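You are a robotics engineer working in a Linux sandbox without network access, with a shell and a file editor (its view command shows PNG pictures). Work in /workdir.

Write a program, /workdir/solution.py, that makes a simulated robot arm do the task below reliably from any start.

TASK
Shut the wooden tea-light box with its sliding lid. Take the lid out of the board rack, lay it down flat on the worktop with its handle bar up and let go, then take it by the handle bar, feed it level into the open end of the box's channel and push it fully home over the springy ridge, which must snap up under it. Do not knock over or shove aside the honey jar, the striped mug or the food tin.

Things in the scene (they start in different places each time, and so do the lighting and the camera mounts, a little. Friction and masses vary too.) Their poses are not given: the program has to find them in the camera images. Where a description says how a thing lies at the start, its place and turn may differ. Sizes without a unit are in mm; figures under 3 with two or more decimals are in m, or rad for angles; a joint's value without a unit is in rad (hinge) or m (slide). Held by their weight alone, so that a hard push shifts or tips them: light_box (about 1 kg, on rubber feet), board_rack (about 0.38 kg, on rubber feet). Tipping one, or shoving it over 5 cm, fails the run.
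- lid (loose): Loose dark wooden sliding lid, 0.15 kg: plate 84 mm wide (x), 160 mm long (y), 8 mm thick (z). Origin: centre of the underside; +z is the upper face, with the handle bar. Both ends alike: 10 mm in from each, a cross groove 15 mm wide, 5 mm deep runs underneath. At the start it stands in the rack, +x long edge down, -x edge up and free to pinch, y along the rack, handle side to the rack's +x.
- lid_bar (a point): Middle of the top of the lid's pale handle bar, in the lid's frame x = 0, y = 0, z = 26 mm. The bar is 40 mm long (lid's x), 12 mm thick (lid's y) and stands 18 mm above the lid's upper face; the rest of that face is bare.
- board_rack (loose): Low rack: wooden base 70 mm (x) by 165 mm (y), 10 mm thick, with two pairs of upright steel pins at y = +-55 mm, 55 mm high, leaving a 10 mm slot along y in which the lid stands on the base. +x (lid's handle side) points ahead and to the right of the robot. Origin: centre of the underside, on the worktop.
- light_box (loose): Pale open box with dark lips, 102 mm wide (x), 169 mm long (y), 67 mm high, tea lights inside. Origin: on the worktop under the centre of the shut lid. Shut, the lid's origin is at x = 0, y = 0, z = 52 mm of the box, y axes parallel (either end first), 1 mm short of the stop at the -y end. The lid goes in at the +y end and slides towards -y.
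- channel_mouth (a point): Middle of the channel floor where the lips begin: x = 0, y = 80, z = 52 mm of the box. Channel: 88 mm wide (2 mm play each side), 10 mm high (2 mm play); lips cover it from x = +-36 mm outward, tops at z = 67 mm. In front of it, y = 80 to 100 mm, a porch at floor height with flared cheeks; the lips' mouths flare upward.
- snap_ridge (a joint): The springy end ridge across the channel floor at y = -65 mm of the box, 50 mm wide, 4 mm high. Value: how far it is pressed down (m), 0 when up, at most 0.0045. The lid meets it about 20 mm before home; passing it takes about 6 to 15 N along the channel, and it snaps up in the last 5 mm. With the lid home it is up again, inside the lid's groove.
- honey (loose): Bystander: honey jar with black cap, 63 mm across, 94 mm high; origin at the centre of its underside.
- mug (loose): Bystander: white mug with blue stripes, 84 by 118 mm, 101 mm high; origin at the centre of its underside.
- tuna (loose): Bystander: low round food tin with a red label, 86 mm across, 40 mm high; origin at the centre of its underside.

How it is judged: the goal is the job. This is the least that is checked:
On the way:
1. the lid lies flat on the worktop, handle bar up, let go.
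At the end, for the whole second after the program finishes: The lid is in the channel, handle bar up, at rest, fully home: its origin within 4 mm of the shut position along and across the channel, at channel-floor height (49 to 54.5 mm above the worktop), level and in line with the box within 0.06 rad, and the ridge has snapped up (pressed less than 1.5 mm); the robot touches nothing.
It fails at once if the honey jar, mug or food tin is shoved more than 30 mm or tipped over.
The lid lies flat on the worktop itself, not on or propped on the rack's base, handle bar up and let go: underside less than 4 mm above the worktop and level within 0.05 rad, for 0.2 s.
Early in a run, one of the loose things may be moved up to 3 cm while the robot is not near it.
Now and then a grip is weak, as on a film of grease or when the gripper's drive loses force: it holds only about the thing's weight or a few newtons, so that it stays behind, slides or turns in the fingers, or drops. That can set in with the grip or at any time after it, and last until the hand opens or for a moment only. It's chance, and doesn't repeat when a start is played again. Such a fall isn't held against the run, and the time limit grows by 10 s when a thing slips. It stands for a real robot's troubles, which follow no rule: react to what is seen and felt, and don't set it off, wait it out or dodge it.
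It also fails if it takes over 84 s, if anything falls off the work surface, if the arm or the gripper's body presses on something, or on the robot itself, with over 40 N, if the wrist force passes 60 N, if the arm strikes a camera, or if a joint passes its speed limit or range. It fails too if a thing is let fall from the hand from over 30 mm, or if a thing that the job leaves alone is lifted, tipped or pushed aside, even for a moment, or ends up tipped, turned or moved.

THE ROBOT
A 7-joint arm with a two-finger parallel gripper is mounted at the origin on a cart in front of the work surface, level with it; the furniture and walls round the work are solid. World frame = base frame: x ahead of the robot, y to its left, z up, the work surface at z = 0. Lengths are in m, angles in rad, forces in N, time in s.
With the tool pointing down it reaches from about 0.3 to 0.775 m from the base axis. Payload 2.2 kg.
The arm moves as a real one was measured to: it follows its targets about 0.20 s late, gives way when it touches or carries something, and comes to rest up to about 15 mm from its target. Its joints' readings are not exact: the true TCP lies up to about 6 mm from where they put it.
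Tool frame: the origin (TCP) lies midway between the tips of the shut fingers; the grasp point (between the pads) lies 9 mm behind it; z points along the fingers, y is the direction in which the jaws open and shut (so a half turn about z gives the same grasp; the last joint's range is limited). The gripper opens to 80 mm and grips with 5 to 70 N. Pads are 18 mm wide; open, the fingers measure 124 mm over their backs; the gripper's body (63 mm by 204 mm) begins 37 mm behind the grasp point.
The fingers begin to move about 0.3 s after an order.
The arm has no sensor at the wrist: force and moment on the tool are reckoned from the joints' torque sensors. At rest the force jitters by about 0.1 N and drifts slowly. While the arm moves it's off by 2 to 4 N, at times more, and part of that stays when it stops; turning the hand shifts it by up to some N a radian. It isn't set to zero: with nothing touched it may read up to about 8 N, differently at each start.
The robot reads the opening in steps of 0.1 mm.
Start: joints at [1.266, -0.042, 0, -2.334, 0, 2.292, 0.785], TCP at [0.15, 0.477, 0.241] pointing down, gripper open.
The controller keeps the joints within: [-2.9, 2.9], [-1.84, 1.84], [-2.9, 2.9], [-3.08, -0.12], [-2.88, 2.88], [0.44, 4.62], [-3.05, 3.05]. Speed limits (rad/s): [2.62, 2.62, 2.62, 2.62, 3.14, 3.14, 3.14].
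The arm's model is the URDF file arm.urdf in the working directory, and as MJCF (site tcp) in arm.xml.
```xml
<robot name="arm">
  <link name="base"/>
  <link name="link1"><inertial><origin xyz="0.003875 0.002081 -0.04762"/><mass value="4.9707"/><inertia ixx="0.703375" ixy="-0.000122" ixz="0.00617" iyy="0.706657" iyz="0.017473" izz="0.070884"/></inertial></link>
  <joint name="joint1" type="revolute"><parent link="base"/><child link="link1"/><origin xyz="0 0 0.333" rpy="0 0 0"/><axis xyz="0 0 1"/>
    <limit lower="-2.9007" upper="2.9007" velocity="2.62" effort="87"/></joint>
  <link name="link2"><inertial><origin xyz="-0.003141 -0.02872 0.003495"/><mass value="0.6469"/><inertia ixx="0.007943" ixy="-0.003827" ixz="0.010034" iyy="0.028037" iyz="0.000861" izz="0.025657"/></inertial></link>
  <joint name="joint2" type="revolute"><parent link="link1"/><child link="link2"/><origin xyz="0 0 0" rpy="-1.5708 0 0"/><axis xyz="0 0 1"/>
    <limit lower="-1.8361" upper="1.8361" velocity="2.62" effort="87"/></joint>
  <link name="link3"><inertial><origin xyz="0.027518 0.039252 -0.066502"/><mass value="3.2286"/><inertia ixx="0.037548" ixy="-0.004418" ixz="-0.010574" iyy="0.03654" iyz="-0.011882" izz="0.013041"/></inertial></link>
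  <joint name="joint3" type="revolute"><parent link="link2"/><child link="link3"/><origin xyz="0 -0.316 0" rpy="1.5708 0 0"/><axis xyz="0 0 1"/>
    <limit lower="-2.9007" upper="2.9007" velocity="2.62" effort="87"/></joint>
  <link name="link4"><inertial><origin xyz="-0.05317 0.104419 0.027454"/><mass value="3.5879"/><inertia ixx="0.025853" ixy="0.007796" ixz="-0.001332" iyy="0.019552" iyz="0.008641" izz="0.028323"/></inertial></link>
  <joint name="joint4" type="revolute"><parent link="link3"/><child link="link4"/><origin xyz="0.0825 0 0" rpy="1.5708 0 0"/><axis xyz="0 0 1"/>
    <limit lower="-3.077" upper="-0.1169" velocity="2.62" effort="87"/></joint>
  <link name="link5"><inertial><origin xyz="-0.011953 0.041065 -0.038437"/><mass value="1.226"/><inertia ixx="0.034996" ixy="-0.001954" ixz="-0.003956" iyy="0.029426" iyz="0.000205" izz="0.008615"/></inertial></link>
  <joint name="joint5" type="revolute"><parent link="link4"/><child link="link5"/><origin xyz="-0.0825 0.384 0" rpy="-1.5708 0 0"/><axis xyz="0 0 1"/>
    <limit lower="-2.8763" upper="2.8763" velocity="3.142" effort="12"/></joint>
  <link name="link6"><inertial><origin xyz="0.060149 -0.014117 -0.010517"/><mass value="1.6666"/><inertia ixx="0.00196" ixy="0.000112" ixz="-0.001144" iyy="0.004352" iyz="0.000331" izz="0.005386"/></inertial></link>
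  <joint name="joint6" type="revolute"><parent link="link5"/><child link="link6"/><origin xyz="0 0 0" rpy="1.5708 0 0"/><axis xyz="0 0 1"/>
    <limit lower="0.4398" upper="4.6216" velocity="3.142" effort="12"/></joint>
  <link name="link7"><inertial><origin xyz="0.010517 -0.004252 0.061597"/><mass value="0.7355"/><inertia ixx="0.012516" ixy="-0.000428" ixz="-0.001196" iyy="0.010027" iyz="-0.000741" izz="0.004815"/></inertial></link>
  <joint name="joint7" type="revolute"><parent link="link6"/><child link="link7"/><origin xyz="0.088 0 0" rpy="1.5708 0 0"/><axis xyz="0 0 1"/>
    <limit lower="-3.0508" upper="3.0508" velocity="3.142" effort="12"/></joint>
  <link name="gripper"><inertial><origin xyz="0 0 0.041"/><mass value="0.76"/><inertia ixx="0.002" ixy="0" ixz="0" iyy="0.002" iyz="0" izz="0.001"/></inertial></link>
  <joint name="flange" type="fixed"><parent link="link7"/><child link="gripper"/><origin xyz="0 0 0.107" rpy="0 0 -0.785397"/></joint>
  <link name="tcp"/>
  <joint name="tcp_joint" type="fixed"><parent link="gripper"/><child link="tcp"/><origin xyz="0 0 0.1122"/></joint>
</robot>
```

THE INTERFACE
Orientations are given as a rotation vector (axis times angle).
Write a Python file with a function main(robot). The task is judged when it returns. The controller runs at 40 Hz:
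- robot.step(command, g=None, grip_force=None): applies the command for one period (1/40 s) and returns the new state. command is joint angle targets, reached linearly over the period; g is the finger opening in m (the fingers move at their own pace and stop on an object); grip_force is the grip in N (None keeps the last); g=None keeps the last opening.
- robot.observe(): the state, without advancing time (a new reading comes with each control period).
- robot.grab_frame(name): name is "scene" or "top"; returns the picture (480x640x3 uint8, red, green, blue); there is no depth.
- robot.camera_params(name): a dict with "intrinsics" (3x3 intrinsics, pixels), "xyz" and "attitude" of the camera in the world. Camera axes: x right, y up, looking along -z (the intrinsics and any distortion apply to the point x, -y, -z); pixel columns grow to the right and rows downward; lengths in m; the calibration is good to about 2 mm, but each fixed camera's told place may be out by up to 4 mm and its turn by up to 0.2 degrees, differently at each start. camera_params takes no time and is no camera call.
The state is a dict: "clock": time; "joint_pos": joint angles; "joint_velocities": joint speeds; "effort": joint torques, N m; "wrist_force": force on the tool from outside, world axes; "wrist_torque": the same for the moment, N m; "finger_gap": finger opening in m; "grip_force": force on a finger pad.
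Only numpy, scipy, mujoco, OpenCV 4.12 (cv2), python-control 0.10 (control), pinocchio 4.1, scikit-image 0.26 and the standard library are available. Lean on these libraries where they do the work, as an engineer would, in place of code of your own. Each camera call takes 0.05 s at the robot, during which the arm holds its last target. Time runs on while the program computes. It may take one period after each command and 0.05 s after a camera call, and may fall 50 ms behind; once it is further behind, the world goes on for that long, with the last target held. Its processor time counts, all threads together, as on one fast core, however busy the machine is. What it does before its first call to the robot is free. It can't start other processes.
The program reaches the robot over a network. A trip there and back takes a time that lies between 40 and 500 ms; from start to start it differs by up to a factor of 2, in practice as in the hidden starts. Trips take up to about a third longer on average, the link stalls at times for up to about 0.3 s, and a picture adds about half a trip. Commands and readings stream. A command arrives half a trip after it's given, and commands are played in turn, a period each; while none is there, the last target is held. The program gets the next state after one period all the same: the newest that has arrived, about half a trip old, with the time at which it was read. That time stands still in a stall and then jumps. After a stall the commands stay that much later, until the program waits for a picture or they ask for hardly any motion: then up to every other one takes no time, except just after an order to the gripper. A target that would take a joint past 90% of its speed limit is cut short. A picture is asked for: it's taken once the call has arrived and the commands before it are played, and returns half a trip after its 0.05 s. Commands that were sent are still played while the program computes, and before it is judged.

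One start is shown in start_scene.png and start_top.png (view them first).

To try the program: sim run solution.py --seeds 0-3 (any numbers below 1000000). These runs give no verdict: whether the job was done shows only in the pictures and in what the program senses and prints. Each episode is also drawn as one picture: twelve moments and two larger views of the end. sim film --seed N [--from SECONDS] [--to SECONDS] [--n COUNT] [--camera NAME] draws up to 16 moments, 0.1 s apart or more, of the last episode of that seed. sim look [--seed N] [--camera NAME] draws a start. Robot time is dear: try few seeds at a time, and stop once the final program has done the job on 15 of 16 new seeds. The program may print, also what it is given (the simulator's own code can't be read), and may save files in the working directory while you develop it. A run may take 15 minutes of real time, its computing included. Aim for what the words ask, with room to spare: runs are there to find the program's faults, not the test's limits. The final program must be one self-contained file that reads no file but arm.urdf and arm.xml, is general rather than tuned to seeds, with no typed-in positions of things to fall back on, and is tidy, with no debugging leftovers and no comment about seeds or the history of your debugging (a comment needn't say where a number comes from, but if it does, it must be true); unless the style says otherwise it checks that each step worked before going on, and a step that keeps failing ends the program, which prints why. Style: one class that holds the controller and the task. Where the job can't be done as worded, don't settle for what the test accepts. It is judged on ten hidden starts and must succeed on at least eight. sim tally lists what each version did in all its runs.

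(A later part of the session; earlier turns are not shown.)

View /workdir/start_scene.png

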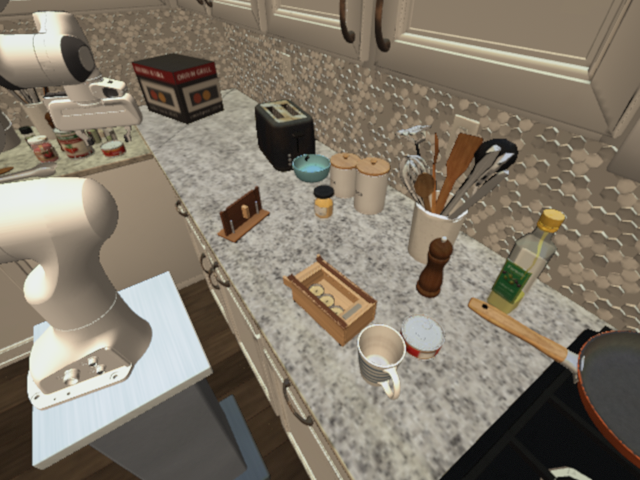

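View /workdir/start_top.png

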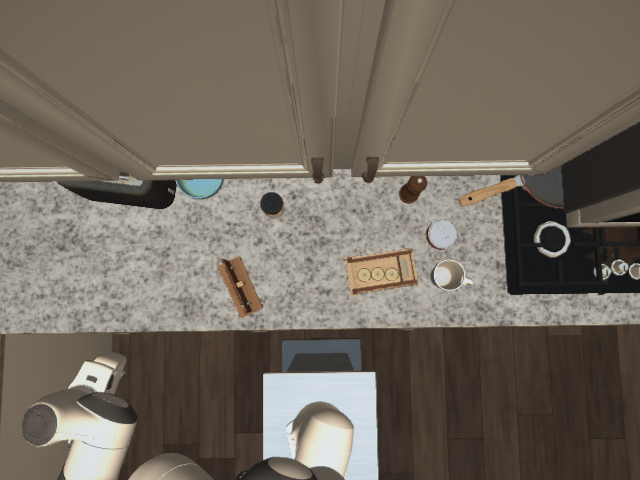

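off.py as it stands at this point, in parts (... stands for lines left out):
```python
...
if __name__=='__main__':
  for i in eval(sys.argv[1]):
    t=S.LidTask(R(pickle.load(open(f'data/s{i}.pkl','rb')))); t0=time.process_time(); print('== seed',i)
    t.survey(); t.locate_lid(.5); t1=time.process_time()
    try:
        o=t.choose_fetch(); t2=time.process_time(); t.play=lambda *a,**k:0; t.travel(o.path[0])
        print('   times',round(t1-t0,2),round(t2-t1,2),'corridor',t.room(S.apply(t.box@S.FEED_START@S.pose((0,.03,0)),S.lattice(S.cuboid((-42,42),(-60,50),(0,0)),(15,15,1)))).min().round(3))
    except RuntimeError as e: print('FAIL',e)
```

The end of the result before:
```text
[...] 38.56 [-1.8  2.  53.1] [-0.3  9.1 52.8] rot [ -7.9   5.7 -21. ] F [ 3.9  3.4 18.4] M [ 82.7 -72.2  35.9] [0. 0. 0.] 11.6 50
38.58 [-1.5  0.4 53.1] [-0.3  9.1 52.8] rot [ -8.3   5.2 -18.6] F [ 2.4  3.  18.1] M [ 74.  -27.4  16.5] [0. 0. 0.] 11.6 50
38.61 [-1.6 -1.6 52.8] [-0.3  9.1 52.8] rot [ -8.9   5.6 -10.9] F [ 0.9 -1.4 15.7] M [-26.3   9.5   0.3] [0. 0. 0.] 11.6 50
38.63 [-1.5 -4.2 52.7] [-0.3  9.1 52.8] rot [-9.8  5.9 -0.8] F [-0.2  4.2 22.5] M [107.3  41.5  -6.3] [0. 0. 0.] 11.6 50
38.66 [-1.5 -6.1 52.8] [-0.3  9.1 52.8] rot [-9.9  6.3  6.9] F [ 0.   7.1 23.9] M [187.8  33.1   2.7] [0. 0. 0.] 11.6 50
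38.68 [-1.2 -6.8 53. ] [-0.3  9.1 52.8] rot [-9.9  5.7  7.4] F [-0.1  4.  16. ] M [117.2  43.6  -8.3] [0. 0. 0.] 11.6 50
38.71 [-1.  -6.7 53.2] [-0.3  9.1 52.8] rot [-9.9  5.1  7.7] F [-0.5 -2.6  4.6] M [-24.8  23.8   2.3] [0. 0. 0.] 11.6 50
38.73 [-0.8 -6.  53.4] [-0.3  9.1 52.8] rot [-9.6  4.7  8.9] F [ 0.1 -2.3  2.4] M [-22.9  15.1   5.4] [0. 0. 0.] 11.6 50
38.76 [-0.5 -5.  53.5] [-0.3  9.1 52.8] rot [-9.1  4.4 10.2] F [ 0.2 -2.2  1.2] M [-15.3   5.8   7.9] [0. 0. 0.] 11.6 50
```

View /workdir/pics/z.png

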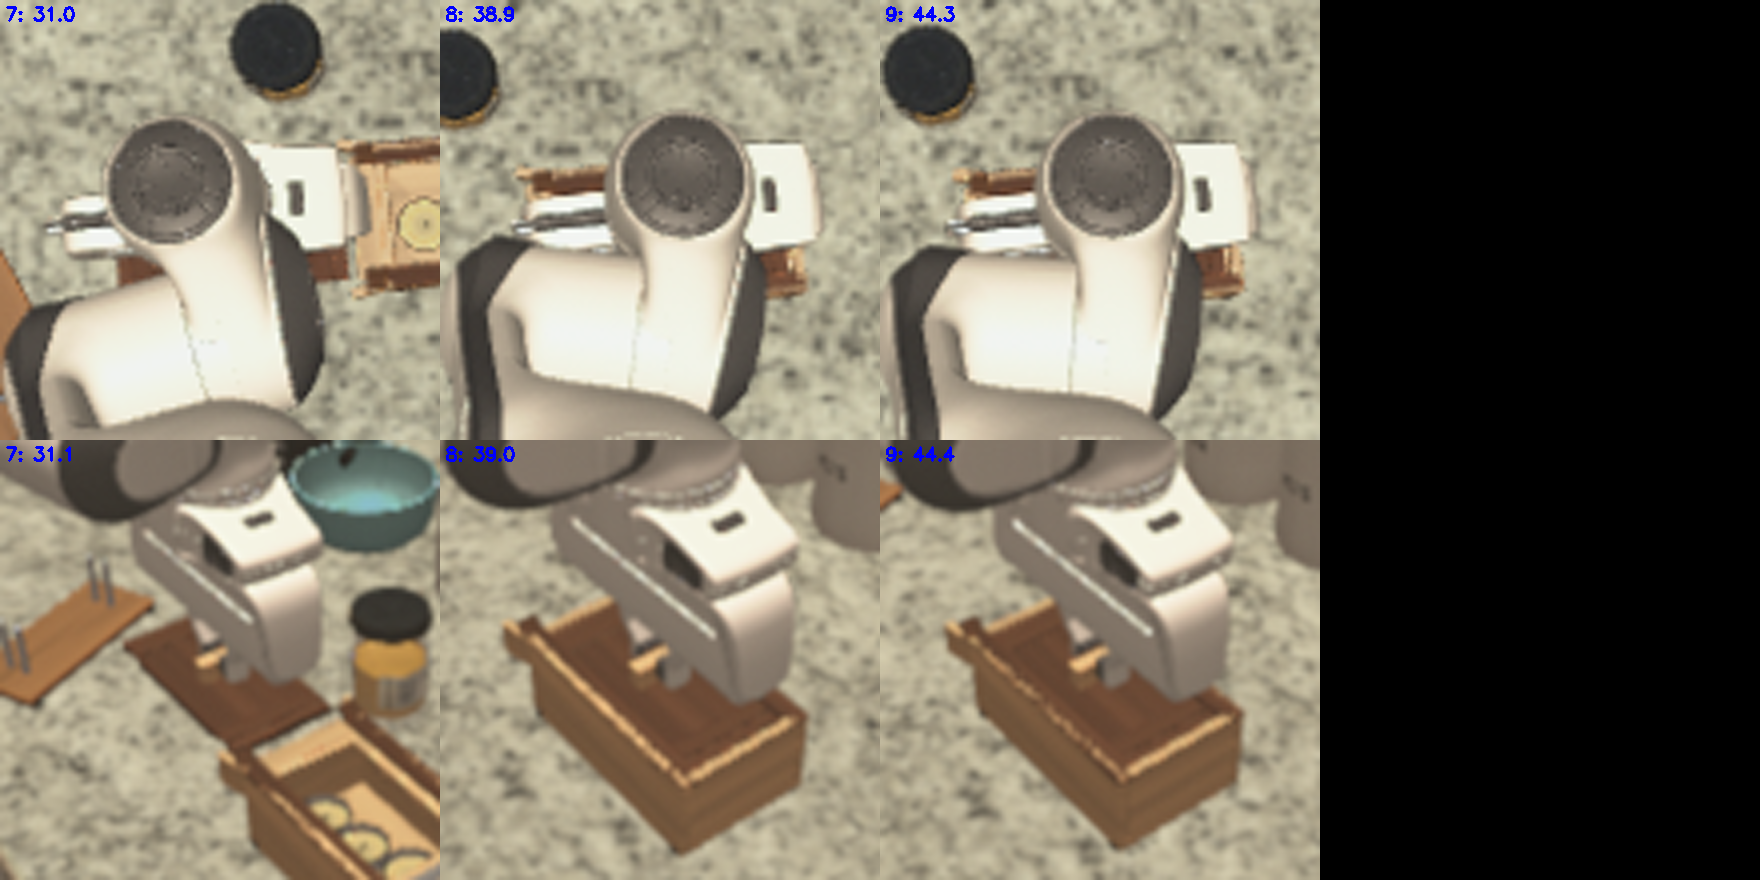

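```bash
cd /workdir; python - <<'E'
s=open('solution.py').read()
def rep(a,b):
    global s
    assert s.count(a)>=1,a
    s=s.replace(a,b)
def between(a,b,new):
    global s
    i=s.index(a); j=s.index(b,i); s=s[:i]+new+s[j:]
rep("import CubicSpline","import CubicSpline, PchipInterpolator")
rep("cuboid((side * 35, side * 52), (-89, 94), (60, 69))","cuboid((side * 35, side * 52), (-89, 90), (50, 68))")
rep("BOX = cuboid","LID_HULL = cuboid((-42, 42), (-80, 80), (0, 17))      # in the channel it reaches the lips' tops\nBOX = cuboid")
rep("solids += [(self.lid, PLATE), (self.lid, BAR)]","solids += [(self.lid, LID_HULL), (self.lid, BAR)]")
rep('''FEED_START = pose((0, 184 * MM, 54.5 * MM))     # lid in the box's frame
''','''FEED_START = 184 * MM   # distances of the lid from shut, along the channel
AT_RIDGE = 23 * MM
PAST_RIDGE = 6 * MM
WIGGLE = 0.02           # turn of the hand to either side while pushing
WIGGLE_PERIODS = 10
''')
rep("GRIP_FORCE = 50.0","GRIP_FORCE = 60.0")
rep('''def backed_off(''','''def feed_pose(travel, swing=0.0):
    """The lid in the box's frame on its way in, `travel` short of shut.

    It enters a little high, under the lips' flares.  A swing about the leading
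    end keeps the tail clear of a neighbour, and fades as the lid goes in.
    """
    height = np.interp(travel, (158 * MM, 172 * MM), (53 * MM, 54.5 * MM))
    turn = np.interp(travel, (110 * MM, FEED_START), (0, swing))
    return pose((0, travel - PLATE[1, 1], height), turn * Z) @ pose(PLATE[1, 1] * Y)


def backed_off(''')
rep("acceleration = (speed - (past[1] - past[2]) / DT) / (2 * DT)","acceleration = np.clip((speed - (past[1] - past[2]) / DT) / (2 * DT), -15, 15)")
rep('''        if self.held is not None and self.state["finger_gap"] < 0.5 * self.grip_gap:
            self.held = None
            raise RuntimeError("the lid slipped out of the fingers")
''','''
    def lid_lost(self):
        return self.held is not None and self.state["finger_gap"] < 0.5 * self.grip_gap

    def check_grip(self):
        if self.lid_lost():
            self.held = None
            raise RuntimeError("the lid slipped out of the fingers")
''')
between("    def play(","    def move(",'''    def play(self, path, speed=0.25, correct=True):
        """Run a joint path from rest to rest at a mean tool speed; brake if the lid is lost."""
        steps = np.diff(path, axis=0)
        places = np.array([self.fk(q)[:3, 3] for q in path])
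        spans = np.maximum(np.linalg.norm(np.diff(places, axis=0), axis=1) / speed, abs(steps).max(1) / 0.8) + 1e-6
        headings = steps / (np.linalg.norm(steps, axis=1, keepdims=True) + 1e-4)
        bends = np.linalg.norm(np.diff(headings, axis=0), axis=1)
        spans *= 1 + np.r_[bends, 0] + np.r_[0, bends]
        curve = CubicSpline(np.r_[0, np.cumsum(spans)] / spans.sum(), path)
        share, pace = 0.0, 1.0
        while share < 1 and pace > 0:
            share += pace * DT / (spans.sum() + 0.3)
            self.servo(curve(ease(share)), correct)
            pace -= 0.1 * self.lid_lost()
        self.check_grip()

''')
between("    def advance(","    def set_fingers(",'''    def reach_for(self, goal, near):
        q = self.ik(goal, near)
        if q is None:
            raise RuntimeError("a straight move is out of reach")
        return q

    def feel(self, direction, length, speed):
        """Creep until something resists; return the hand's pose there, or None."""
        start, travelled = self.aim(), 0.0
        resistance = []
        while travelled < length:
            # While the link stalls nothing is felt, so the hand waits.
            travelled += self.fresh * speed * DT * min(1, (len(resistance) + 1) / 5)
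            self.servo(self.reach_for(shifted(start, travelled * direction), self.targets[0]))
            self.check_grip()
            if self.held is None and self.state["grip_force"] > 0.5:
                return self.hand()
            if self.fresh:
                resistance.append(-self.state["wrist_force"] @ direction)
            # The wrist reading drifts, so it is compared with its own recent past.
            if len(resistance) > 8 and min(resistance[-2:]) - np.median(resistance[-30:-6]) > 2.8:
                return self.hand()
        return None

''')
rep('''            if np.ptp(gaps) < 0.25 * MM and abs(gaps[-1] - self.grip_gap) < 0.5 * self.grip_gap or \\
                    abs(gaps[-1] - opening) < 2 * MM:
                return
''','''            on_bar = opening == 0 and np.ptp(gaps) < 0.25 * MM and gaps[-1] < self.grip_gap + 3 * MM
            if on_bar or abs(gaps[-1] - opening) < 2 * MM:
                return
''')
rep('''            place, score = peak_of(response * near)
''','''            place, score = peak_of(response * near)
            score *= not hidden(np.array([place + 0.1 * Z]), top.T[:3, 3], self.arm_solids())[0]
''')
between("    def lid_guesses(","    def note(",'''    def lid_guesses(self, anywhere):
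        """Poses that the loose lid may have, likeliest first, with their spread."""
        loose = (0.01, 0.01, 0.005, 0.05, 0.05, 0.1)
        if self.lid[2, 2] > 0.5:
            yield self.lid, loose
        for along in (0, -0.015, 0.015):
            yield self.rack @ LID_IN_RACK @ pose(along * Y), (0.002, 0.01, 0.002, 0.01, 0.03, 0.005)
        if not anywhere:
            return
        flats = []
        for height in (0.008, 0.06):
            dark = np.clip(1 - plan_view(self.cameras["top"], height)[..., BRIGHT] / 0.6, 0, 0.6)
            dark[(PLAN_GRID[..., 0] < WORKTOP_EDGE) | (self.clutter[0] < 0.01)] = 0.2
            flat = find_rectangle(dark, 0.082, 0.158, np.arange(0, np.pi, 0.1), 0.02)[0]
            flats.append(shifted(flat, (height - 0.008) * Z))
            yield flats[-1], loose
        for flat, tilt, axis in itertools.product(flats, (0.25, 0.5), (X, -X, Y, -Y)):
            rise = np.sin(tilt) * abs(axis @ (0.08, 0.042, 0))
            yield shifted(flat, rise * Z) @ pose(rotvec=tilt * axis), (0.01, 0.01, 0.015, 0.2, 0.2, 0.1)

    def best_lid_fit(self, guesses, least_support, least_share):
        """The best supported fit among (pose, spread) guesses, or None."""
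        best, best_share = None, least_share
        for guess, spread in guesses:
            T, support, share = self.fit("lid", guess, spread)
            self.note("lid guess", T[:3, 3], T[2, :3], support, share)
            if support > least_support and share > best_share:
                best, best_share = T, share
            if best_share > 0.75:
                break
        return best

    def look_for_lid(self):
        """Look from where the arm is, and if need be with the arm out of the way."""
        self.settle(3 * MM, 0.3)
        lid = None
        if not self.lid_in_channel():
            self.take_pictures()
            self.refresh()
            lid = self.best_lid_fit(self.lid_guesses(anywhere=False), 70, 0.72)
        if lid is None:
            self.travel(self.park)
            self.take_pictures()
            self.refresh()
            lid = self.best_lid_fit(self.lid_guesses(anywhere=True), 40, 0.5)
            if lid is None:
                raise RuntimeError("the lid cannot be found")
            bar = apply(lid, [[0, 0, BAR[1, 2]]])
            top = self.cameras["top"]
            if lid[2, 2] > 0.7 and sample(top.features, project(top.K, top.T, bar[None]))[0, 0, BRIGHT] < 0.3:
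                raise RuntimeError("the lid lies with its handle down, where the hand cannot turn it")
        self.lid = lid
        if self.lid_in_channel() and not self.track_fixture("box"):
            raise RuntimeError("the box cannot be seen under its lid")

    def measure_grip(self):
        """Measure how the lid sits in the hand; say whether it was seen."""
        self.take_pictures()
        self.check_grip()
        hand = self.hand()
        slides = [pose(d * axis) for d in (0.01, -0.01, 0.02, -0.02) for axis in (X, Z)]
        pivots = [pose(-9 * MM * Z, side * angle * Y) @ pose(9 * MM * Z)
                  for angle in (0.2, 0.45, 0.7, 1.0, 1.3, 1.55) for side in (1, -1)]
        guesses = [(hand @ self.held, (0.006, 0.006, 0.005, 0.006, 0.02, 0.006))]
        guesses += [(hand @ slip @ self.held, (0.006, 0.006, 0.005, 0.006, 0.1, 0.006)) for slip in slides + pivots]
        lid = self.best_lid_fit(guesses, 22, 0.55)
        if lid is not None:
            self.note("in hand", (inverse(hand @ self.held) @ lid)[:3, 3] * 1e3, np.degrees(rotvec_of((inverse(hand @ self.held) @ lid)[:3, :3])))
            self.held = inverse(hand) @ lid
        self.lid = hand @ self.held
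        return lid is not None

''')
rep('''    def room(self, points, with_lid=False):''','''    def room(self, points, with_lid=False, with_box=True):''')
rep('''[(self.box, BOX_HULL), (self.rack, RACK_BASE), (np.eye(4), CUPBOARDS)]
        solids += [(self.rack, pins) for pins in RACK_PINS] + [(self.lid, PLATE)] * with_lid''','''[(self.rack, part) for part in (RACK_BASE, *RACK_PINS)] + [(np.eye(4), CUPBOARDS)]
        solids += [(self.lid, PLATE)] * with_lid + [(self.box, BOX_HULL)] * with_box''')
between("    def travel(","    def grasp_options(",'''    def travel(self, goal):
        """Go to joint angles with the hand empty, by the first way that has room."""
        def room_along(path):
            tips = np.vstack([apply(self.fk(q), lattice(FINGERS, (1, 2, 2))) for q in path])
            return min(self.path_room(path, with_lid=True), self.room(tips, True).min(), tips[:, 2].min())

        start = self.targets[0]
        rise, over, drop = (self.ik(shifted(self.fk(q), 0.06 * Z), q) for q in (start, (start + goal) / 2, goal))
        enough = min(0.03, room_along([start, goal]) - 2 * MM)
        best, best_room = None, min(0.0, enough)
        for via in ([], [over], [rise], [drop], [rise, over, drop], [rise, self.park]):
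            if any(q is None for q in via):
                continue
            stops = np.array([start, *via, goal])
            knots = np.r_[0, np.cumsum(np.linalg.norm(np.diff(stops, axis=0), axis=1) + 0.1)]
            path = PchipInterpolator(knots / knots[-1], stops)(np.linspace(0, 1, 24))
            if (room := room_along(path)) > best_room:
                best, best_room = path, room
            if best_room >= enough:
                break
        self.note("travel room", best_room, len(via))
        if best is None:
            raise RuntimeError("no free way for the arm")
        self.play(best, speed=0.35)
        self.settle(3 * MM, 0.4)

''')
rep('''                options.append(SimpleNamespace(grasp=grasp, entry=entry, path=path, room=room, merit=merit,
                                               span=span, opening=span + 26 * MM + abs(sidestep)))''','''                play = 32 * MM + 0.4 * abs(sidestep) if upright else 42 * MM
                options.append(SimpleNamespace(grasp=grasp, entry=entry, path=path, room=room, merit=merit,
                                               span=span, opening=min(span + play, 0.078)))''')
rep('''        options = []
        for tilt, turn, sid''','''        options, upright = [], self.lid[2, 2] < 0.5
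        for tilt, turn, sid''')
rep("(0.075 if self.lid[2, 2] < 0.5 else 0.02)","(0.075 if upright else 0.02)")
s=s.replace("upright = [], self","standing = [], self").replace("if upright else","if standing else")
rep("Returns the joint path to just above it.","Returns it with the joint path to just above it.")
rep("(self.box @ FEED_START)","(self.box @ feed_pose(FEED_START))")
rep('''self.route(across[-1], [shifted(down, 22 * MM * Z), down])
            if descent is None:
                continue
            room = min(self.path_room(across, held) + 10 * MM, self.path_room(descent, held))
            if room > best_room:
                best, best_room = np.vstack([across, descent[1:-3]]), room
''','''self.route(across[-1], [shifted(down, 25 * MM * Z)])
            landing = None if descent is None else self.route(descent[-1], [down])
            if landing is None:
                continue
            room = min(self.path_room(across, held) + 10 * MM, self.path_room([*descent, *landing], held))
            if room > best_room:
                best, best_room = (spot, np.vstack([across, descent[1:]])), room
''')
rep("self.feel(inward, 24 * MM / slant, threshold=2.0)","self.feel(inward, 24 * MM / slant, speed=0.016)")
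between("    def approach(","    def choose_fetch(",'''    def approach(self, choose):
        """Hover over the lid, and choose afresh if something has moved meanwhile."""
        for _ in range(TRIES):
            option = choose()
            self.opening = option.opening
            self.travel(option.path[0])
            if self.lid_in_channel():
                return option
            before = np.array([self.lid[:3, 3], self.honey])
            self.take_pictures()
            self.refresh()
            lid = self.best_lid_fit(self.lid_guesses(anywhere=False), 20, 0.6)
            if lid is None:
                raise RuntimeError("the lid is not where it was")
            self.lid = lid
            if np.linalg.norm([lid[:3, 3], self.honey] - before, axis=1).max() < 6 * MM:
                return option
        raise RuntimeError("the lid keeps moving")

''')
between("    def lay_lid_down(","def main(",'''    def lay_down(self):
        """Lift the held lid clear, lay it flat on a free spot and let go."""
        self.move(self.lifted(self.aim(), self.held), speed=0.07)
        self.settle(2 * MM, 0.3)
        self.measure_grip()
        self.refresh()
        if apply(self.lid, LID_POINTS)[:, 2].min() < CARRY_HEIGHT - 8 * MM:
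            self.move(self.lifted(self.aim(), self.held), speed=0.07)
        plan = self.plan_laying(self.targets[0], self.held)
        if plan is None:
            raise RuntimeError("there is no room to lay the lid down")
        spot, path = plan
        self.play(path)
        self.settle(2 * MM, 0.3)
        self.measure_grip()
        path = self.route(self.targets[0], [shifted(spot, 12 * MM * Z) @ inverse(self.held)])
        if path is not None and self.path_room(path) > 3 * MM:
            self.play(path, speed=0.08)
        touched = self.feel(-Z, apply(self.aim() @ self.held, LID_POINTS)[:, 2].min() + 15 * MM, speed=0.02)
        if touched is None:
            raise RuntimeError("the lid did not come to rest")
        self.lid = touched @ self.held
        self.note("set down", self.lid[:3, 3] * 1e3, self.lid[2, :3])
        self.let_go()

    def choose_upright(self):
        options = self.grasp_options([0.0])
        if not options:
            raise RuntimeError("there is no room for the hand over the lid")
        return options[0]

    def in_line(self, relative):
        """A lid pose given in the box's frame, with whichever end first suits the lid."""
        ahead = self.box[:3, 1] @ self.lid[:3, 1] > 0
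        return self.box @ relative @ pose(rotvec=0 * Z if ahead else np.pi * Z)

    def hand_for(self, relative):
        return self.in_line(relative) @ inverse(self.held)

    def lid_travel(self):
        """How far the held lid is from shut, along the channel."""
        return (inverse(self.box) @ self.hand() @ self.held)[1, 3]

    def choose_swing(self):
        """The least swing of the lid's tail that keeps it clear on its way in."""
        def merit(swing):
            rim = lattice(PLATE, (9, 17, 1))
            points = np.vstack([apply(self.box @ feed_pose(y, swing), rim) for y in np.linspace(0.1, FEED_START, 6)])
            return min(self.room(points, with_box=False).min(), 10 * MM) - 0.01 * abs(swing)

        return max(np.linspace(-0.12, 0.12, 7), key=merit)

    def line_up(self, relative, tolerance):
        """Bring the held lid to a pose in the box's frame, checking by eye."""
        for _ in range(TRIES):
            self.move(self.hand_for(relative), speed=0.07)
            self.settle(tolerance / 3)
            seen = self.measure_grip()
            if not (self.track_fixture("box") and seen):
                raise RuntimeError("the lid or the box cannot be seen for lining up")
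            goal = self.in_line(relative)
            miss = abs(apply(self.lid, LID_POINTS) - apply(goal, LID_POINTS)).max()
            self.note("line up", miss * 1e3, (inverse(self.box) @ self.lid)[:3, 3] * 1e3, np.degrees(rotvec_of((inverse(goal) @ self.lid)[:3, :3])))
            if miss < tolerance:
                return
        raise RuntimeError("the lid does not line up with the channel")

    def carry_over(self, relative):
        """Carry the held lid to above a pose in the box's frame, and measure it there."""
        hand, held = self.aim(), self.held
        best, best_merit = None, -np.inf
        for height, end in itertools.product((CARRY_HEIGHT + 5 * MM, 0.11), (0, np.pi)):
            start, shut = (self.box @ T @ pose(rotvec=end * Z) @ inverse(held) for T in (relative, LID_SHUT))
            path = self.route(self.targets[0], [self.lifted(T, held, height) for T in (hand, start)], relax=1)
            if path is not None and self.route(path[-1], [shut]) is not None:
                room = self.path_room(path[3:], held)
                merit = min(room, 0.011) - 0.001 * abs(path[-1] - path[0]).max() - 0.01 * height
                if merit > best_merit:
                    best, best_merit = (path, height), merit
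        if best is None:
            raise RuntimeError("the channel is out of reach")
        self.play(best[0], speed=0.18)
        self.lid = self.aim() @ held
        self.line_up(shifted(relative, (best[1] - relative[2, 3]) * Z), 12 * MM)

    def feed(self, swing=0.0):
        """Slide the held lid along the channel up to the ridge; say whether it got there."""
        start = travel = self.lid_travel()
        self.move(self.hand_for(feed_pose(travel, swing)), speed=0.05, correct=travel > 0.17)
        unloaded = np.array(self.state["wrist_force"])
        resistance = deque([0.0] * 5, 5)
        speed = 0.0
        while travel > AT_RIDGE:
            limit = np.interp(travel, (AT_RIDGE, 0.05, 0.125, 0.15), (0.012, 0.06, 0.06, 0.025))
            speed = min(speed + 0.15 * DT, limit)
            travel -= speed * DT
            # Once the channel guides the lid, the arm only yields.
            self.servo(self.reach_for(self.hand_for(feed_pose(travel, swing)), self.targets[0]), travel > 0.172)
            self.check_grip()
            resistance.append((self.state["wrist_force"] - unloaded) @ self.box[:3, 1])
            if min(resistance) > 4 and travel > 0.04:
                self.note("jam", travel, resistance[-1])
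                back = np.linspace(travel, start, 6)
                self.move(*[self.hand_for(feed_pose(y, swing)) for y in back], speed=0.06, correct=False)
                return False
        self.hold(0.2, correct=False)
        return True

    def press_and_push(self, press, until):
        """Push the held lid until it is `until` from shut, or rests on the stop.

        The ridge resists more than the box's feet grip, so the hand also
        presses down.  That adds friction under the lid, which a small wiggle
        turns sideways.  The push is built up as a force at the tool, since a
        lead in position would tilt the hand.
        """
        forward, q = -self.box[:3, 1], self.targets[0]
        for share in np.linspace(0, 1, 14):
            self.push = -share * press * Z
            self.servo(q, correct=False)
        followed = self.lid_travel()
        recent = deque([followed] * 9, 9)
        force = 4.0
        for k in range(round(6 / DT)):
            travel = self.lid_travel()
            if self.fresh:
                recent.append(travel)
                speed = (recent[0] - travel) / (8 * DT)
                if travel < until or travel < 1 * MM and speed < 2 * MM and force > 7 and k > 16:
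                    break
                force = np.clip(force + DT * np.interp(speed, (0.003, 0.01, 0.025), (6, 0, -25)), 3, 22)
            followed += 0.3 * (travel - followed)
            self.push = force * forward - press * Z
            q = self.reach_for(self.hand_for(shifted(LID_SHUT, followed * Y)), q)
            self.servo(q + np.eye(7)[6] * WIGGLE * np.sin(2 * np.pi * k / WIGGLE_PERIODS), correct=False)
            self.check_grip()
        self.note("pushed", travel * 1e3, force)
        for share in np.linspace(1, 0, 14):
            self.push = -min(1, 2 * share) * press * Z
            self.servo(q, correct=False)
        self.move(self.hand(), correct=False)

    def push_home(self):
        """Push the lid over the ridge in short goes, watching that the box stays put."""
        for press in (30, 33, 36, 36):
            seating = self.lid_travel() < PAST_RIDGE + 2 * MM
            self.press_and_push(press, -7 * MM if seating else PAST_RIDGE)
            self.take_pictures()
            self.lid = self.hand() @ self.held
            if not self.track_fixture("box"):
                raise RuntimeError("the box is not where it was")
            self.note("travel", self.lid_travel() * 1e3)
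            if self.lid_travel() < (2 * MM if seating else 0):
                self.let_go()
                return
        raise RuntimeError("the box gives way before the ridge does")

    def shut_box(self):
        """Take the lid from above by its bar, feed it in and push it home."""
        self.grip(self.approach(self.choose_upright))
        grasp, swing = self.held, self.choose_swing()
        start = feed_pose(FEED_START, swing)
        self.carry_over(start)
        for _ in range(TRIES):
            self.line_up(start, 2.5 * MM)
            self.skew = (self.lid - self.hand() @ grasp)[:3, 3]
            if self.feed(swing):
                return self.push_home()
        raise RuntimeError("the lid keeps jamming in the channel")

    def finish_shutting(self):
        """Take the lid where it sits in the channel and push it the rest of the way."""
        self.grip(self.approach(self.choose_upright), touch=self.lid_in_box()[1, 3] < 0.07)
        self.measure_grip()
        if not self.feed():
            raise RuntimeError("the lid jams in the channel")
        self.push_home()

    def lid_in_box(self):
        return inverse(self.box) @ self.lid

    def lid_in_channel(self):
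        relative = self.lid_in_box()
        x, y, z = relative[:3, 3]
        return abs(x) < 7 * MM and -0.02 < y < 0.165 and 0.035 < z < 0.059 and abs(wrap(yaw_of(relative), np.pi)) < 0.12

    def lid_state(self):
        tilt = np.arccos(min(self.lid[2, 2], 1))
        self.note("lid in box", self.lid_in_box()[:3, 3] * 1e3, tilt, wrap(yaw_of(self.lid_in_box()), np.pi))
        if self.lid_in_channel():
            return "shut" if self.lid_in_box()[1, 3] < 2.5 * MM and tilt < 0.05 else "in the channel"
        self.laid_down |= bool(self.lid[2, 3] < 4 * MM and tilt < 0.05)
        if self.laid_down and tilt < 0.5 and self.grasp_options([0.0]):
            return "ready to feed"
        return "to be laid flat"

    def recover(self):
        """After a failed step, leave the lid safely and draw back."""
        self.push = np.zeros(3)
        if self.held is not None:
            self.lid = self.hand() @ self.held
            if not self.lid_in_channel():
                try:
                    return self.lay_down()
                except RuntimeError:
                    if self.held is not None:
                        raise
        self.let_go()

    def run(self):
        steps = {
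            "to be laid flat": lambda: (self.grip(self.approach(self.choose_fetch)), self.lay_down()),
            "ready to feed": self.shut_box,
            "in the channel": self.finish_shutting,
        }
        tries = dict.fromkeys(steps, 0)
        self.survey()
        while (state := self.lid_state()) != "shut":
            self.report(f"the lid is {state}")
            tries[state] += 1
            if tries[state] > TRIES:
                raise RuntimeError(f"the lid is still {state} after {TRIES} tries")
            try:
                steps[state]()
            except RuntimeError as trouble:
                self.report(trouble)
                self.recover()
            self.look_for_lid()
        self.report("the box is shut")

    def report(self, message):
        print(f"{self.state['clock']:5.1f} s: {message}")


''')
rep('''        self.box, self.rack = found["box"], found["rack"]
''','''        self.box, self.rack = found["box"], found["rack"]
        self.lid = self.best_lid_fit(self.lid_guesses(anywhere=False), 40, 0.5)
        if self.lid is None:
            raise RuntimeError("the lid cannot be seen in the rack")
''')
open('solution.py','w').write(s)
E
sed -i 's/t.locate_lid(.5); //; s/t.box@S.FEED_START@/t.box@S.feed_pose(.184)@/; s/t.play=lambda/t.settle=t.play=lambda/; s/print(.   times./print("   swing",t.choose_swing(),"times"/' off.py; OMP_NUM_THREADS=1 python off.py "[1,18,19,25]"; ./go.sh 0-2
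```

```text
== seed 1
0.0 lid guess [0.476 0.201 0.054] [-1.     0.001 -0.006] 260.261 0.824
0.0 spot [0.445 0.36 ] -0.105 0.017 [ 1.819  1.017 -0.964 -2.35  -0.063  3.303  2.209]
0.0 spot [0.415 0.36 ] -0.105 0.018 [ 1.913  1.01  -0.985 -2.415 -0.069  3.298  2.262]
0.0 fetch 0.009 [ 0.707  0.    -0.707] [-0.013  0.275  0.115 -2.266  0.928  2.129  1.509]
0.0 travel room 0.038 0
   swing 0.0 times 0.38 0.27 corridor 0.048
== seed 18
0.0 lid guess [0.414 0.407 0.053] [-1.     0.001 -0.006] 253.301 0.804
0.0 spot [0.505 0.24 ] -0.239 0.021 [ 1.609  1.063 -1.061 -2.393 -0.429  3.446  2.488]
0.0 fetch 0.035 [ 0.707  0.    -0.707] [ 0.311  0.48   0.21  -1.963  0.784  2.067  1.614]
0.0 travel room 0.054 0
   swing 0.08000000000000002 times 0.36 0.2 corridor 0.003
== seed 19
0.0 lid guess [0.479 0.227 0.054] [-1.     0.001 -0.004] 264.836 0.841
0.0 spot [0.415 0.33 ] -1.202 0.021 [ 1.125  0.808 -0.192 -1.789 -0.721  1.781  0.254]
0.0 fetch 0.022 [ 0.883  0.    -0.469] [ 0.092  0.257  0.171 -2.234  0.632  2.323 -1.373]
0.0 travel room 0.035 2
   swing 0.0 times 0.36 0.32 corridor 0.012
== seed 25
0.0 lid guess [0.505 0.385 0.054] [-1.     0.    -0.003] 251.1 0.821
0.0 spot [0.445 0.18 ] -0.379 0.02 [ 0.832  0.441 -0.237 -2.467 -1.999  2.353  0.572]
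0.0 fetch 0.019 [ 0.839  0.    -0.545] [ 0.215  0.66   0.297 -1.618  0.376  1.979 -1.402]
0.0 travel room 0.013 2
   swing 0.0 times 0.37 0.41 corridor 0.016
seed 0: ran (60.44 s, 4.85 s of it while the program computed)
  peaks (forces smoothed over 0.04 s; joint_speed as a share of its limit): {'wrist_N': 31.41, 'joint_speed': 0.54}
  printed:
    KEY 0.16107
    0.2 lid guess [0.464 0.294 0.053] [-1.     0.003 -0.005] 265.555 0.848
    0.2 lid in box [-57.515 492.727  52.606] 1.576 -0.7
      0.2 s: the lid is to be laid flat
    0.2 spot [0.475 0.09 ] 0.324 0.02 [-0.121  0.778  0.208 -2.631 -0.149  4.25   0.551]
    0.2 fetch 0.033 [ 0.777  0.    -0.629] [ 0.167  0.429  0.158 -1.998  0.646  2.043  1.568]
    0.2 travel room 0.046 2
    4.2 track box [0.005 0.023] 326.456 0.917
    4.2 track rack [ 0.032 -0.053] 73.829 0.971
    4.2 lid guess [0.464 0.294 0.052] [-1.     0.003 -0.009] 114.098 0.851
    7.0 touch depth -6.337
    9.1 grip 11.616 59.993
    10.8 lid guess [0.464 0.291 0.122] [-1.     0.005  0.003] 63.0 0.969
    10.8 in hand [ 0.695 -2.785 -1.5  ] [-0.021 -0.702  0.068]
    10.8 track box [ 0.006 -0.004] 324.665 0.912
    10.8 track rack [ 0.055 -0.022] 112.674 0.988
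    10.8 spot [0.475 0.06 ] -0.278 0.011 [ 1.296  1.064 -0.876 -2.676  0.091  3.93   1.912]
    10.8 spot [0.475 0.06 ] 0.022 0.016 [ 0.528  0.784 -0.311 -2.65   0.08   4.244  1.098]
    10.8 spot [0.475 0.09 ] 0.322 0.02 [-0.111  0.764  0.211 -2.637 -0.132  4.234  0.555]
    16.7 lid guess [0.475 0.09  0.026] [0.006 0.002 1.   ] 100.764 0.924
    16.7 in hand [-0.728 -0.073  1.068] [ 0.127 -0.355 -0.693]
    18.0 set down [475.438  90.34    2.676] [0.006 0.001 1.   ]
    20.6 track box [-0.002  0.013] 322.763 0.907
    20.6 track rack [-0.084  0.123] 116.0 1.0
    20.6 lid guess [ 0.473  0.09  -0.   ] [0.005 0.008 1.   ] 193.116 0.902
    20.6 lid in box [-13.207 293.855  -0.355] 0.009 0.498
     20.6 s: the lid is ready to feed
    20.6 travel room 0.021 0
    23.1 track box [-0.028 -0.029] 333.788 0.938
    23.1 track rack [ 0.03  -0.215] 149.85 0.992
    23.1 lid guess [0.473 0.089 0.   ] [-0.003  0.005  1.   ] 128.551 0.869
    25.2 touch depth -2.062
    26.9 grip 11.616 59.858
    30.7 lid guess [ 0.465 -0.022  0.081] [-0.013 -0.     1.   ] 82.183 0.903
    30.7 in hand [-0.494  0.352 -3.694] [ 0.027  0.556 -0.372]
    30.7 track box [0.016 0.013] 329.193 0.935
    30.7 line up 4.456 [ -1.653 182.067  81.11 ] [-0.015  0.737 -0.485]
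    32.4 lid guess [ 0.467 -0.019  0.053] [ 0. -0.  1.] 81.67 0.86
    32.4 in hand [ 0.432  1.324 -1.431] [ 0.011 -0.028 -0.073]
    32.4 track box [ 0.005 -0.011] 329.214 0.93
    32.4 line up 1.699 [  0.207 185.107  52.836] [-0.012 -0.023 -0.115]
    40.0 pushed 5.212 12.071
    41.0 track box [-0.448 -2.046] 41.429 0.476
     41.0 s: the box is not where it was
    43.3 travel room 0.016 2
    46.8 track box [-0.359 -2.44 ] 164.42 0.655
    46.8 track rack [-0.028  0.211] 229.71 0.99
    46.8 lid guess [ 0.434 -0.204  0.05 ] [0.003 0.017 1.   ] 70.763 0.694
    46.8 lid guess [0.456 0.285 0.053] [-1.     0.     0.004] 19.144 0.061
    46.8 lid guess [0.456 0.285 0.053] [-1.     0.     0.004] 19.986 0.064
    46.8 lid guess [0.477 0.301 0.051] [-1.    -0.    -0.006] 20.316 0.065
    46.8 lid guess [ 0.422 -0.21   0.002] [ 0.016 -0.029  0.999] 70.233 0.962
    46.8 lid in box [-10.212  -8.094   2.282] 0.033 0.008
     46.8 s: the lid is to be laid flat
     46.8 s: there is no room to take the lid and lay it down
    49.1 track box [-0.031 -0.26 ] 119.313 0.407
    49.1 track rack [ 0.008 -0.021] 230.578 0.994
    49.1 lid guess [ 0.422 -0.209  0.002] [ 0.025 -0.041  0.999] 69.609 0.98
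    49.1 lid guess [0.456 0.285 0.053] [-1.     0.     0.006] 21.038 0.067
    49.1 lid guess [0.456 0.285 0.053] [-1.     0.     0.003] 19.54 0.063
    49.1 lid guess [0.477 0.301 0.051] [-1.    -0.    -0.005] 19.943 0.064
    49.1 travel room 0.172 0
    50.9 track box [-0.005 -0.287] 121.258 0.414
    50.9 track rack [-0.015  0.029] 230.555 0.994
    50.9 lid guess [ 0.422 -0.209  0.002] [ 0.025 -0.044  0.999] 69.278 0.976
    50.9 lid in box [-10.274  -7.212   1.906] 0.051 0.01
     50.9 s: the lid is to be laid flat
     50.9 s: there is no room to take the lid and lay it down
    53.1 track box [-0.02  -0.295] 121.009 0.41
    53.1 track rack [ 0.014 -0.018] 230.584 0.994
    53.1 lid guess [ 0.422 -0.208  0.002] [ 0.032 -0.052  0.998] 69.755 0.969
    53.1 lid guess [0.456 0.285 0.053] [-1.     0.     0.007] 19.163 0.061
    53.1 lid guess [0.456 0.285 0.053] [-1.     0.     0.005] 19.701 0.063
    53.1 lid guess [0.477 0.301 0.051] [-1.    -0.    -0.003] 19.714 0.063
    53.1 travel room 0.172 0
    54.8 track box [-0.024 -0.317] 121.263 0.41
    54.8 track rack [-0.003 -0.006] 230.585 0.994
    54.8 lid guess [ 0.422 -0.209  0.001] [ 0.031 -0.047  0.998] 70.677 0.982
    54.8 lid in box [-10.296  -6.76    1.345] 0.056 0.01
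     54.8 s: the lid is to be laid flat
     54.8 s: there is no room to take the lid and lay it down
    57.0 track box [-0.009 -0.381] 119.804 0.409
    57.0 track rack [-0.004  0.033] 230.531 0.994
    57.0 lid guess [ 0.422 -0.208  0.001] [ 0.039 -0.05   0.998] 69.825 0.97
    57.0 lid guess [0.457 0.285 0.053] [-1.     0.     0.007] 19.462 0.062
    57.0 lid guess [0.456 0.285 0.053] [-1.     0.     0.006] 19.401 0.062
    57.0 lid guess [0.477 0.301 0.051] [-1.    -0.    -0.006] 19.996 0.064
    57.0 travel room 0.172 0
    58.6 track box [-0.026 -0.359] 119.997 0.41
    58.6 track rack [ 0.007 -0.011] 230.555 0.994
    58.6 lid guess [ 0.422 -0.208  0.001] [ 0.039 -0.047  0.998] 70.721 0.982
    58.6 lid in box [-10.338  -6.545   1.207] 0.061 0.01
     58.6 s: the lid is to be laid flat
    Traceback (most recent call last):
      File "/workdir/dev.py", line 12, in main
        try: t.run()
             ~~~~~^^
      File "/workdir/solution.py", line 1242, in run
        raise RuntimeError(f"the lid is still {state} after {TRIES} tries")
    RuntimeError: the lid is still to be laid flat after 4 tries
seed 1: ran (47.68 s, 1.38 s of it while the program computed)
  peaks (forces smoothed over 0.04 s; joint_speed as a share of its limit): {'wrist_N': 33.26, 'joint_speed': 0.49}
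  printed:
    KEY 0.17638
    0.2 lid guess [0.476 0.201 0.054] [-1.     0.001 -0.006] 260.407 0.824
    0.2 lid in box [ 54.664 343.365  54.478] 1.576 -1.428
      0.2 s: the lid is to be laid flat
    0.2 spot [0.445 0.36 ] -0.105 0.017 [ 1.819  1.017 -0.964 -2.35  -0.062  3.303  2.208]
    0.2 spot [0.415 0.36 ] -0.105 0.018 [ 1.913  1.01  -0.985 -2.415 -0.068  3.298  2.262]
    0.2 fetch 0.009 [ 0.707  0.    -0.707] [-0.013  0.275  0.115 -2.266  0.928  2.13   1.509]
    0.2 travel room 0.038 0
    3.5 track box [ 0.012 -0.011] 403.59 0.973
    3.5 track rack [ 0.055 -0.194] 87.0 0.978
    3.5 lid guess [0.477 0.203 0.053] [-1.     0.003 -0.018] 117.725 0.892
    6.4 touch depth -3.95
    8.4 grip 11.616 59.986
    10.2 lid guess [0.467 0.199 0.121] [-1.     0.004 -0.016] 41.0 1.0
    10.2 in hand [ 1.313 -0.387 -2.171] [ 0.021 -0.13   0.091]
    10.2 track box [0.001 0.004] 407.44 0.972
    10.2 track rack [-0.48   0.516] 121.253 0.978
    10.2 spot [0.445 0.36 ] -0.107 0.015 [ 1.822  1.011 -0.968 -2.351 -0.078  3.295  2.221]
    10.2 spot [0.415 0.36 ] -0.107 0.017 [ 1.916  1.003 -0.99  -2.415 -0.086  3.289  2.276]
    16.2 lid guess [0.419 0.356 0.034] [0.011 0.002 1.   ] 170.813 0.954
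    16.2 in hand [ 3.706 -2.761  7.842] [ 0.118 -0.677 -0.638]
    17.5 set down [415.177 360.148   4.11 ] [0.001 0.002 1.   ]
    20.0 track box [0.009 0.006] 410.532 0.98
    20.0 track rack [ 0.273 -0.099] 227.067 0.979
    20.0 lid guess [0.416 0.361 0.004] [0.    0.008 1.   ] 262.107 0.95
    20.0 lid in box [ 14.56 509.07   3.64] 0.008 -0.241
     20.0 s: the lid is ready to feed
    20.0 travel room 0.032 1
    22.7 track box [ 0.001 -0.008] 408.311 0.974
    22.7 track rack [0.005 0.012] 226.387 0.976
    22.7 lid guess [0.416 0.362 0.003] [-0.004  0.004  1.   ] 153.283 0.983
    25.1 touch depth 0.985
    26.7 grip 11.616 59.941
    30.5 lid guess [0.44  0.038 0.085] [-0.009  0.01   1.   ] 87.263 0.89
    30.5 in hand [-1.518  1.241  0.06 ] [ 0.6    0.464 -0.394]
    30.5 track box [-0.005 -0.005] 403.804 0.964
    30.5 line up 2.26 [ -1.55  186.001  84.956] [ 0.592  0.509 -0.321]
    32.2 lid guess [0.441 0.037 0.053] [ 0.003 -0.003  1.   ] 81.7 0.842
    32.2 in hand [ 0.464  0.506 -1.427] [-0.136 -0.183  0.133]
    32.2 track box [-0.003 -0.001] 402.942 0.962
    32.2 line up 2.233 [-1.19000e-01  1.84791e+02  5.26020e+01] [-0.153 -0.165  0.15 ]
    40.1 pushed 4.674 14.012
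    41.2 track box [0.112 0.114] 91.985 0.989
    41.2 travel -4.666
    43.1 travel room 0.012 2
    46.2 track box [-0.398 -0.437] 236.769 0.974
    46.2 track rack [-0.018  0.01 ] 227.169 0.979
    46.2 lid guess [ 0.465 -0.148  0.051] [-0.004  0.01   1.   ] 81.863 0.811
    46.2 track box [-0.003 -0.001] 237.794 0.868
    46.2 lid in box [ 1.078 -1.914 51.332] 0.011 0.011
     46.2 s: the box is shut
seed 2: ran (49.26 s, 1.63 s of it while the program computed)
  peaks (forces smoothed over 0.04 s; joint_speed as a share of its limit): {'wrist_N': 31.62, 'joint_speed': 0.45}
  printed:
    KEY 0.15705
    0.3 lid guess [0.502 0.403 0.052] [-1.     0.002 -0.002] 249.43 0.81
    0.3 lid in box [-36.142 527.043  52.5  ] 1.573 -0.542
      0.3 s: the lid is to be laid flat
    0.3 spot [0.415 0.48 ] -0.691 0.021 [ 1.305  0.848 -0.284 -1.682 -0.789  2.115 -0.015]
    0.3 fetch 0.015 [ 0.777  0.    -0.629] [ 0.19   0.726  0.335 -1.549  0.428  1.924 -1.405]
    0.3 travel room 0.015 0
    4.5 track box [-0.004 -0.068] 369.705 0.882
    4.5 track rack [-0.054  0.051] 80.174 0.954
    4.5 lid guess [0.503 0.404 0.052] [-1.     0.002 -0.003] 122.159 0.848
    7.4 touch depth -7.158
    9.5 grip 11.616 60.065
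    11.2 lid guess [0.505 0.405 0.119] [-1.    -0.    -0.014] 91.993 0.958
    11.2 in hand [ 3.09   1.957 -3.951] [ 0.1    0.725 -0.156]
    11.2 track box [-0.005  0.002] 369.09 0.881
    11.2 track rack [0.089 0.435] 97.824 0.959
    11.2 spot [0.415 0.48 ] -0.694 0.018 [ 1.312  0.842 -0.282 -1.685 -0.795  2.098 -0.01 ]
    11.2 spot [0.445 0.18 ] -0.694 0.019 [ 0.847  0.441 -0.24  -2.405 -1.536  2.374  0.386]
    16.1 lid guess [0.441 0.177 0.032] [ 0.02  -0.005  1.   ] 178.189 0.891
    16.1 in hand [-0.74  -5.157  6.083] [-0.533 -1.092 -0.805]
    17.4 set down [445.207 179.861   1.225] [0.001 0.002 1.   ]
    20.3 track box [0.008 0.001] 374.804 0.895
    20.3 track rack [-0.071 -0.566] 160.911 0.975
    20.3 lid guess [0.445 0.181 0.001] [0.    0.002 1.   ] 266.331 0.909
    20.3 lid in box [-60.319 299.394   0.521] 0.002 -0.553
     20.3 s: the lid is ready to feed
    20.3 travel room 0.048 0
    22.8 track box [0.006 0.015] 379.005 0.905
    22.8 track rack [0.083 0.197] 109.0 1.0
    22.8 lid guess [0.445 0.181 0.001] [-0.004  0.001  1.   ] 141.482 0.907
    25.2 touch depth -0.983
    27.2 grip 11.616 59.918
    30.1 lid guess [0.484 0.06  0.083] [-0.011  0.006  1.   ] 90.329 0.903
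    30.1 in hand [-2.41   1.192 -1.946] [ 0.327  0.581 -0.367]
    30.1 track box [0.003 0.014] 373.237 0.891
    30.1 line up 3.204 [ -3.254 185.638  83.387] [ 0.337  0.603 -0.152]
    31.8 lid guess [0.487 0.058 0.055] [0.005 0.    1.   ] 85.391 0.871
    31.8 in hand [-0.025 -0.287  0.32 ] [ 0.004 -0.289 -0.227]
    31.8 track box [-0.013 -0.05 ] 375.514 0.896
    31.8 line up 0.622 [-5.60000e-02  1.83908e+02  5.49050e+01] [ 0.009 -0.279 -0.177]
    39.6 pushed 5.695 14.644
    40.7 track box [ 0.192 -1.22 ] 62.261 0.724
    40.7 travel -3.054
    42.7 travel room 0.017 2
    47.5 track box [-0.015 -0.528] 192.27 0.791
    47.5 track rack [-0.021  0.117] 228.116 0.983
    47.5 lid guess [ 0.458 -0.126  0.052] [0.018 0.005 1.   ] 96.08 0.801
    47.5 track box [-0.007  0.028] 192.757 0.686
    47.5 lid in box [-1.007 -1.035 51.821] 0.019 0.002
     47.5 s: the box is shut
seed 0 drawn, picture: /workdir/pics/film_40_0.png
seed 1 drawn, picture: /workdir/pics/film_40_1.png
seed 2 drawn, picture: /workdir/pics/film_40_2.png
3 run
```

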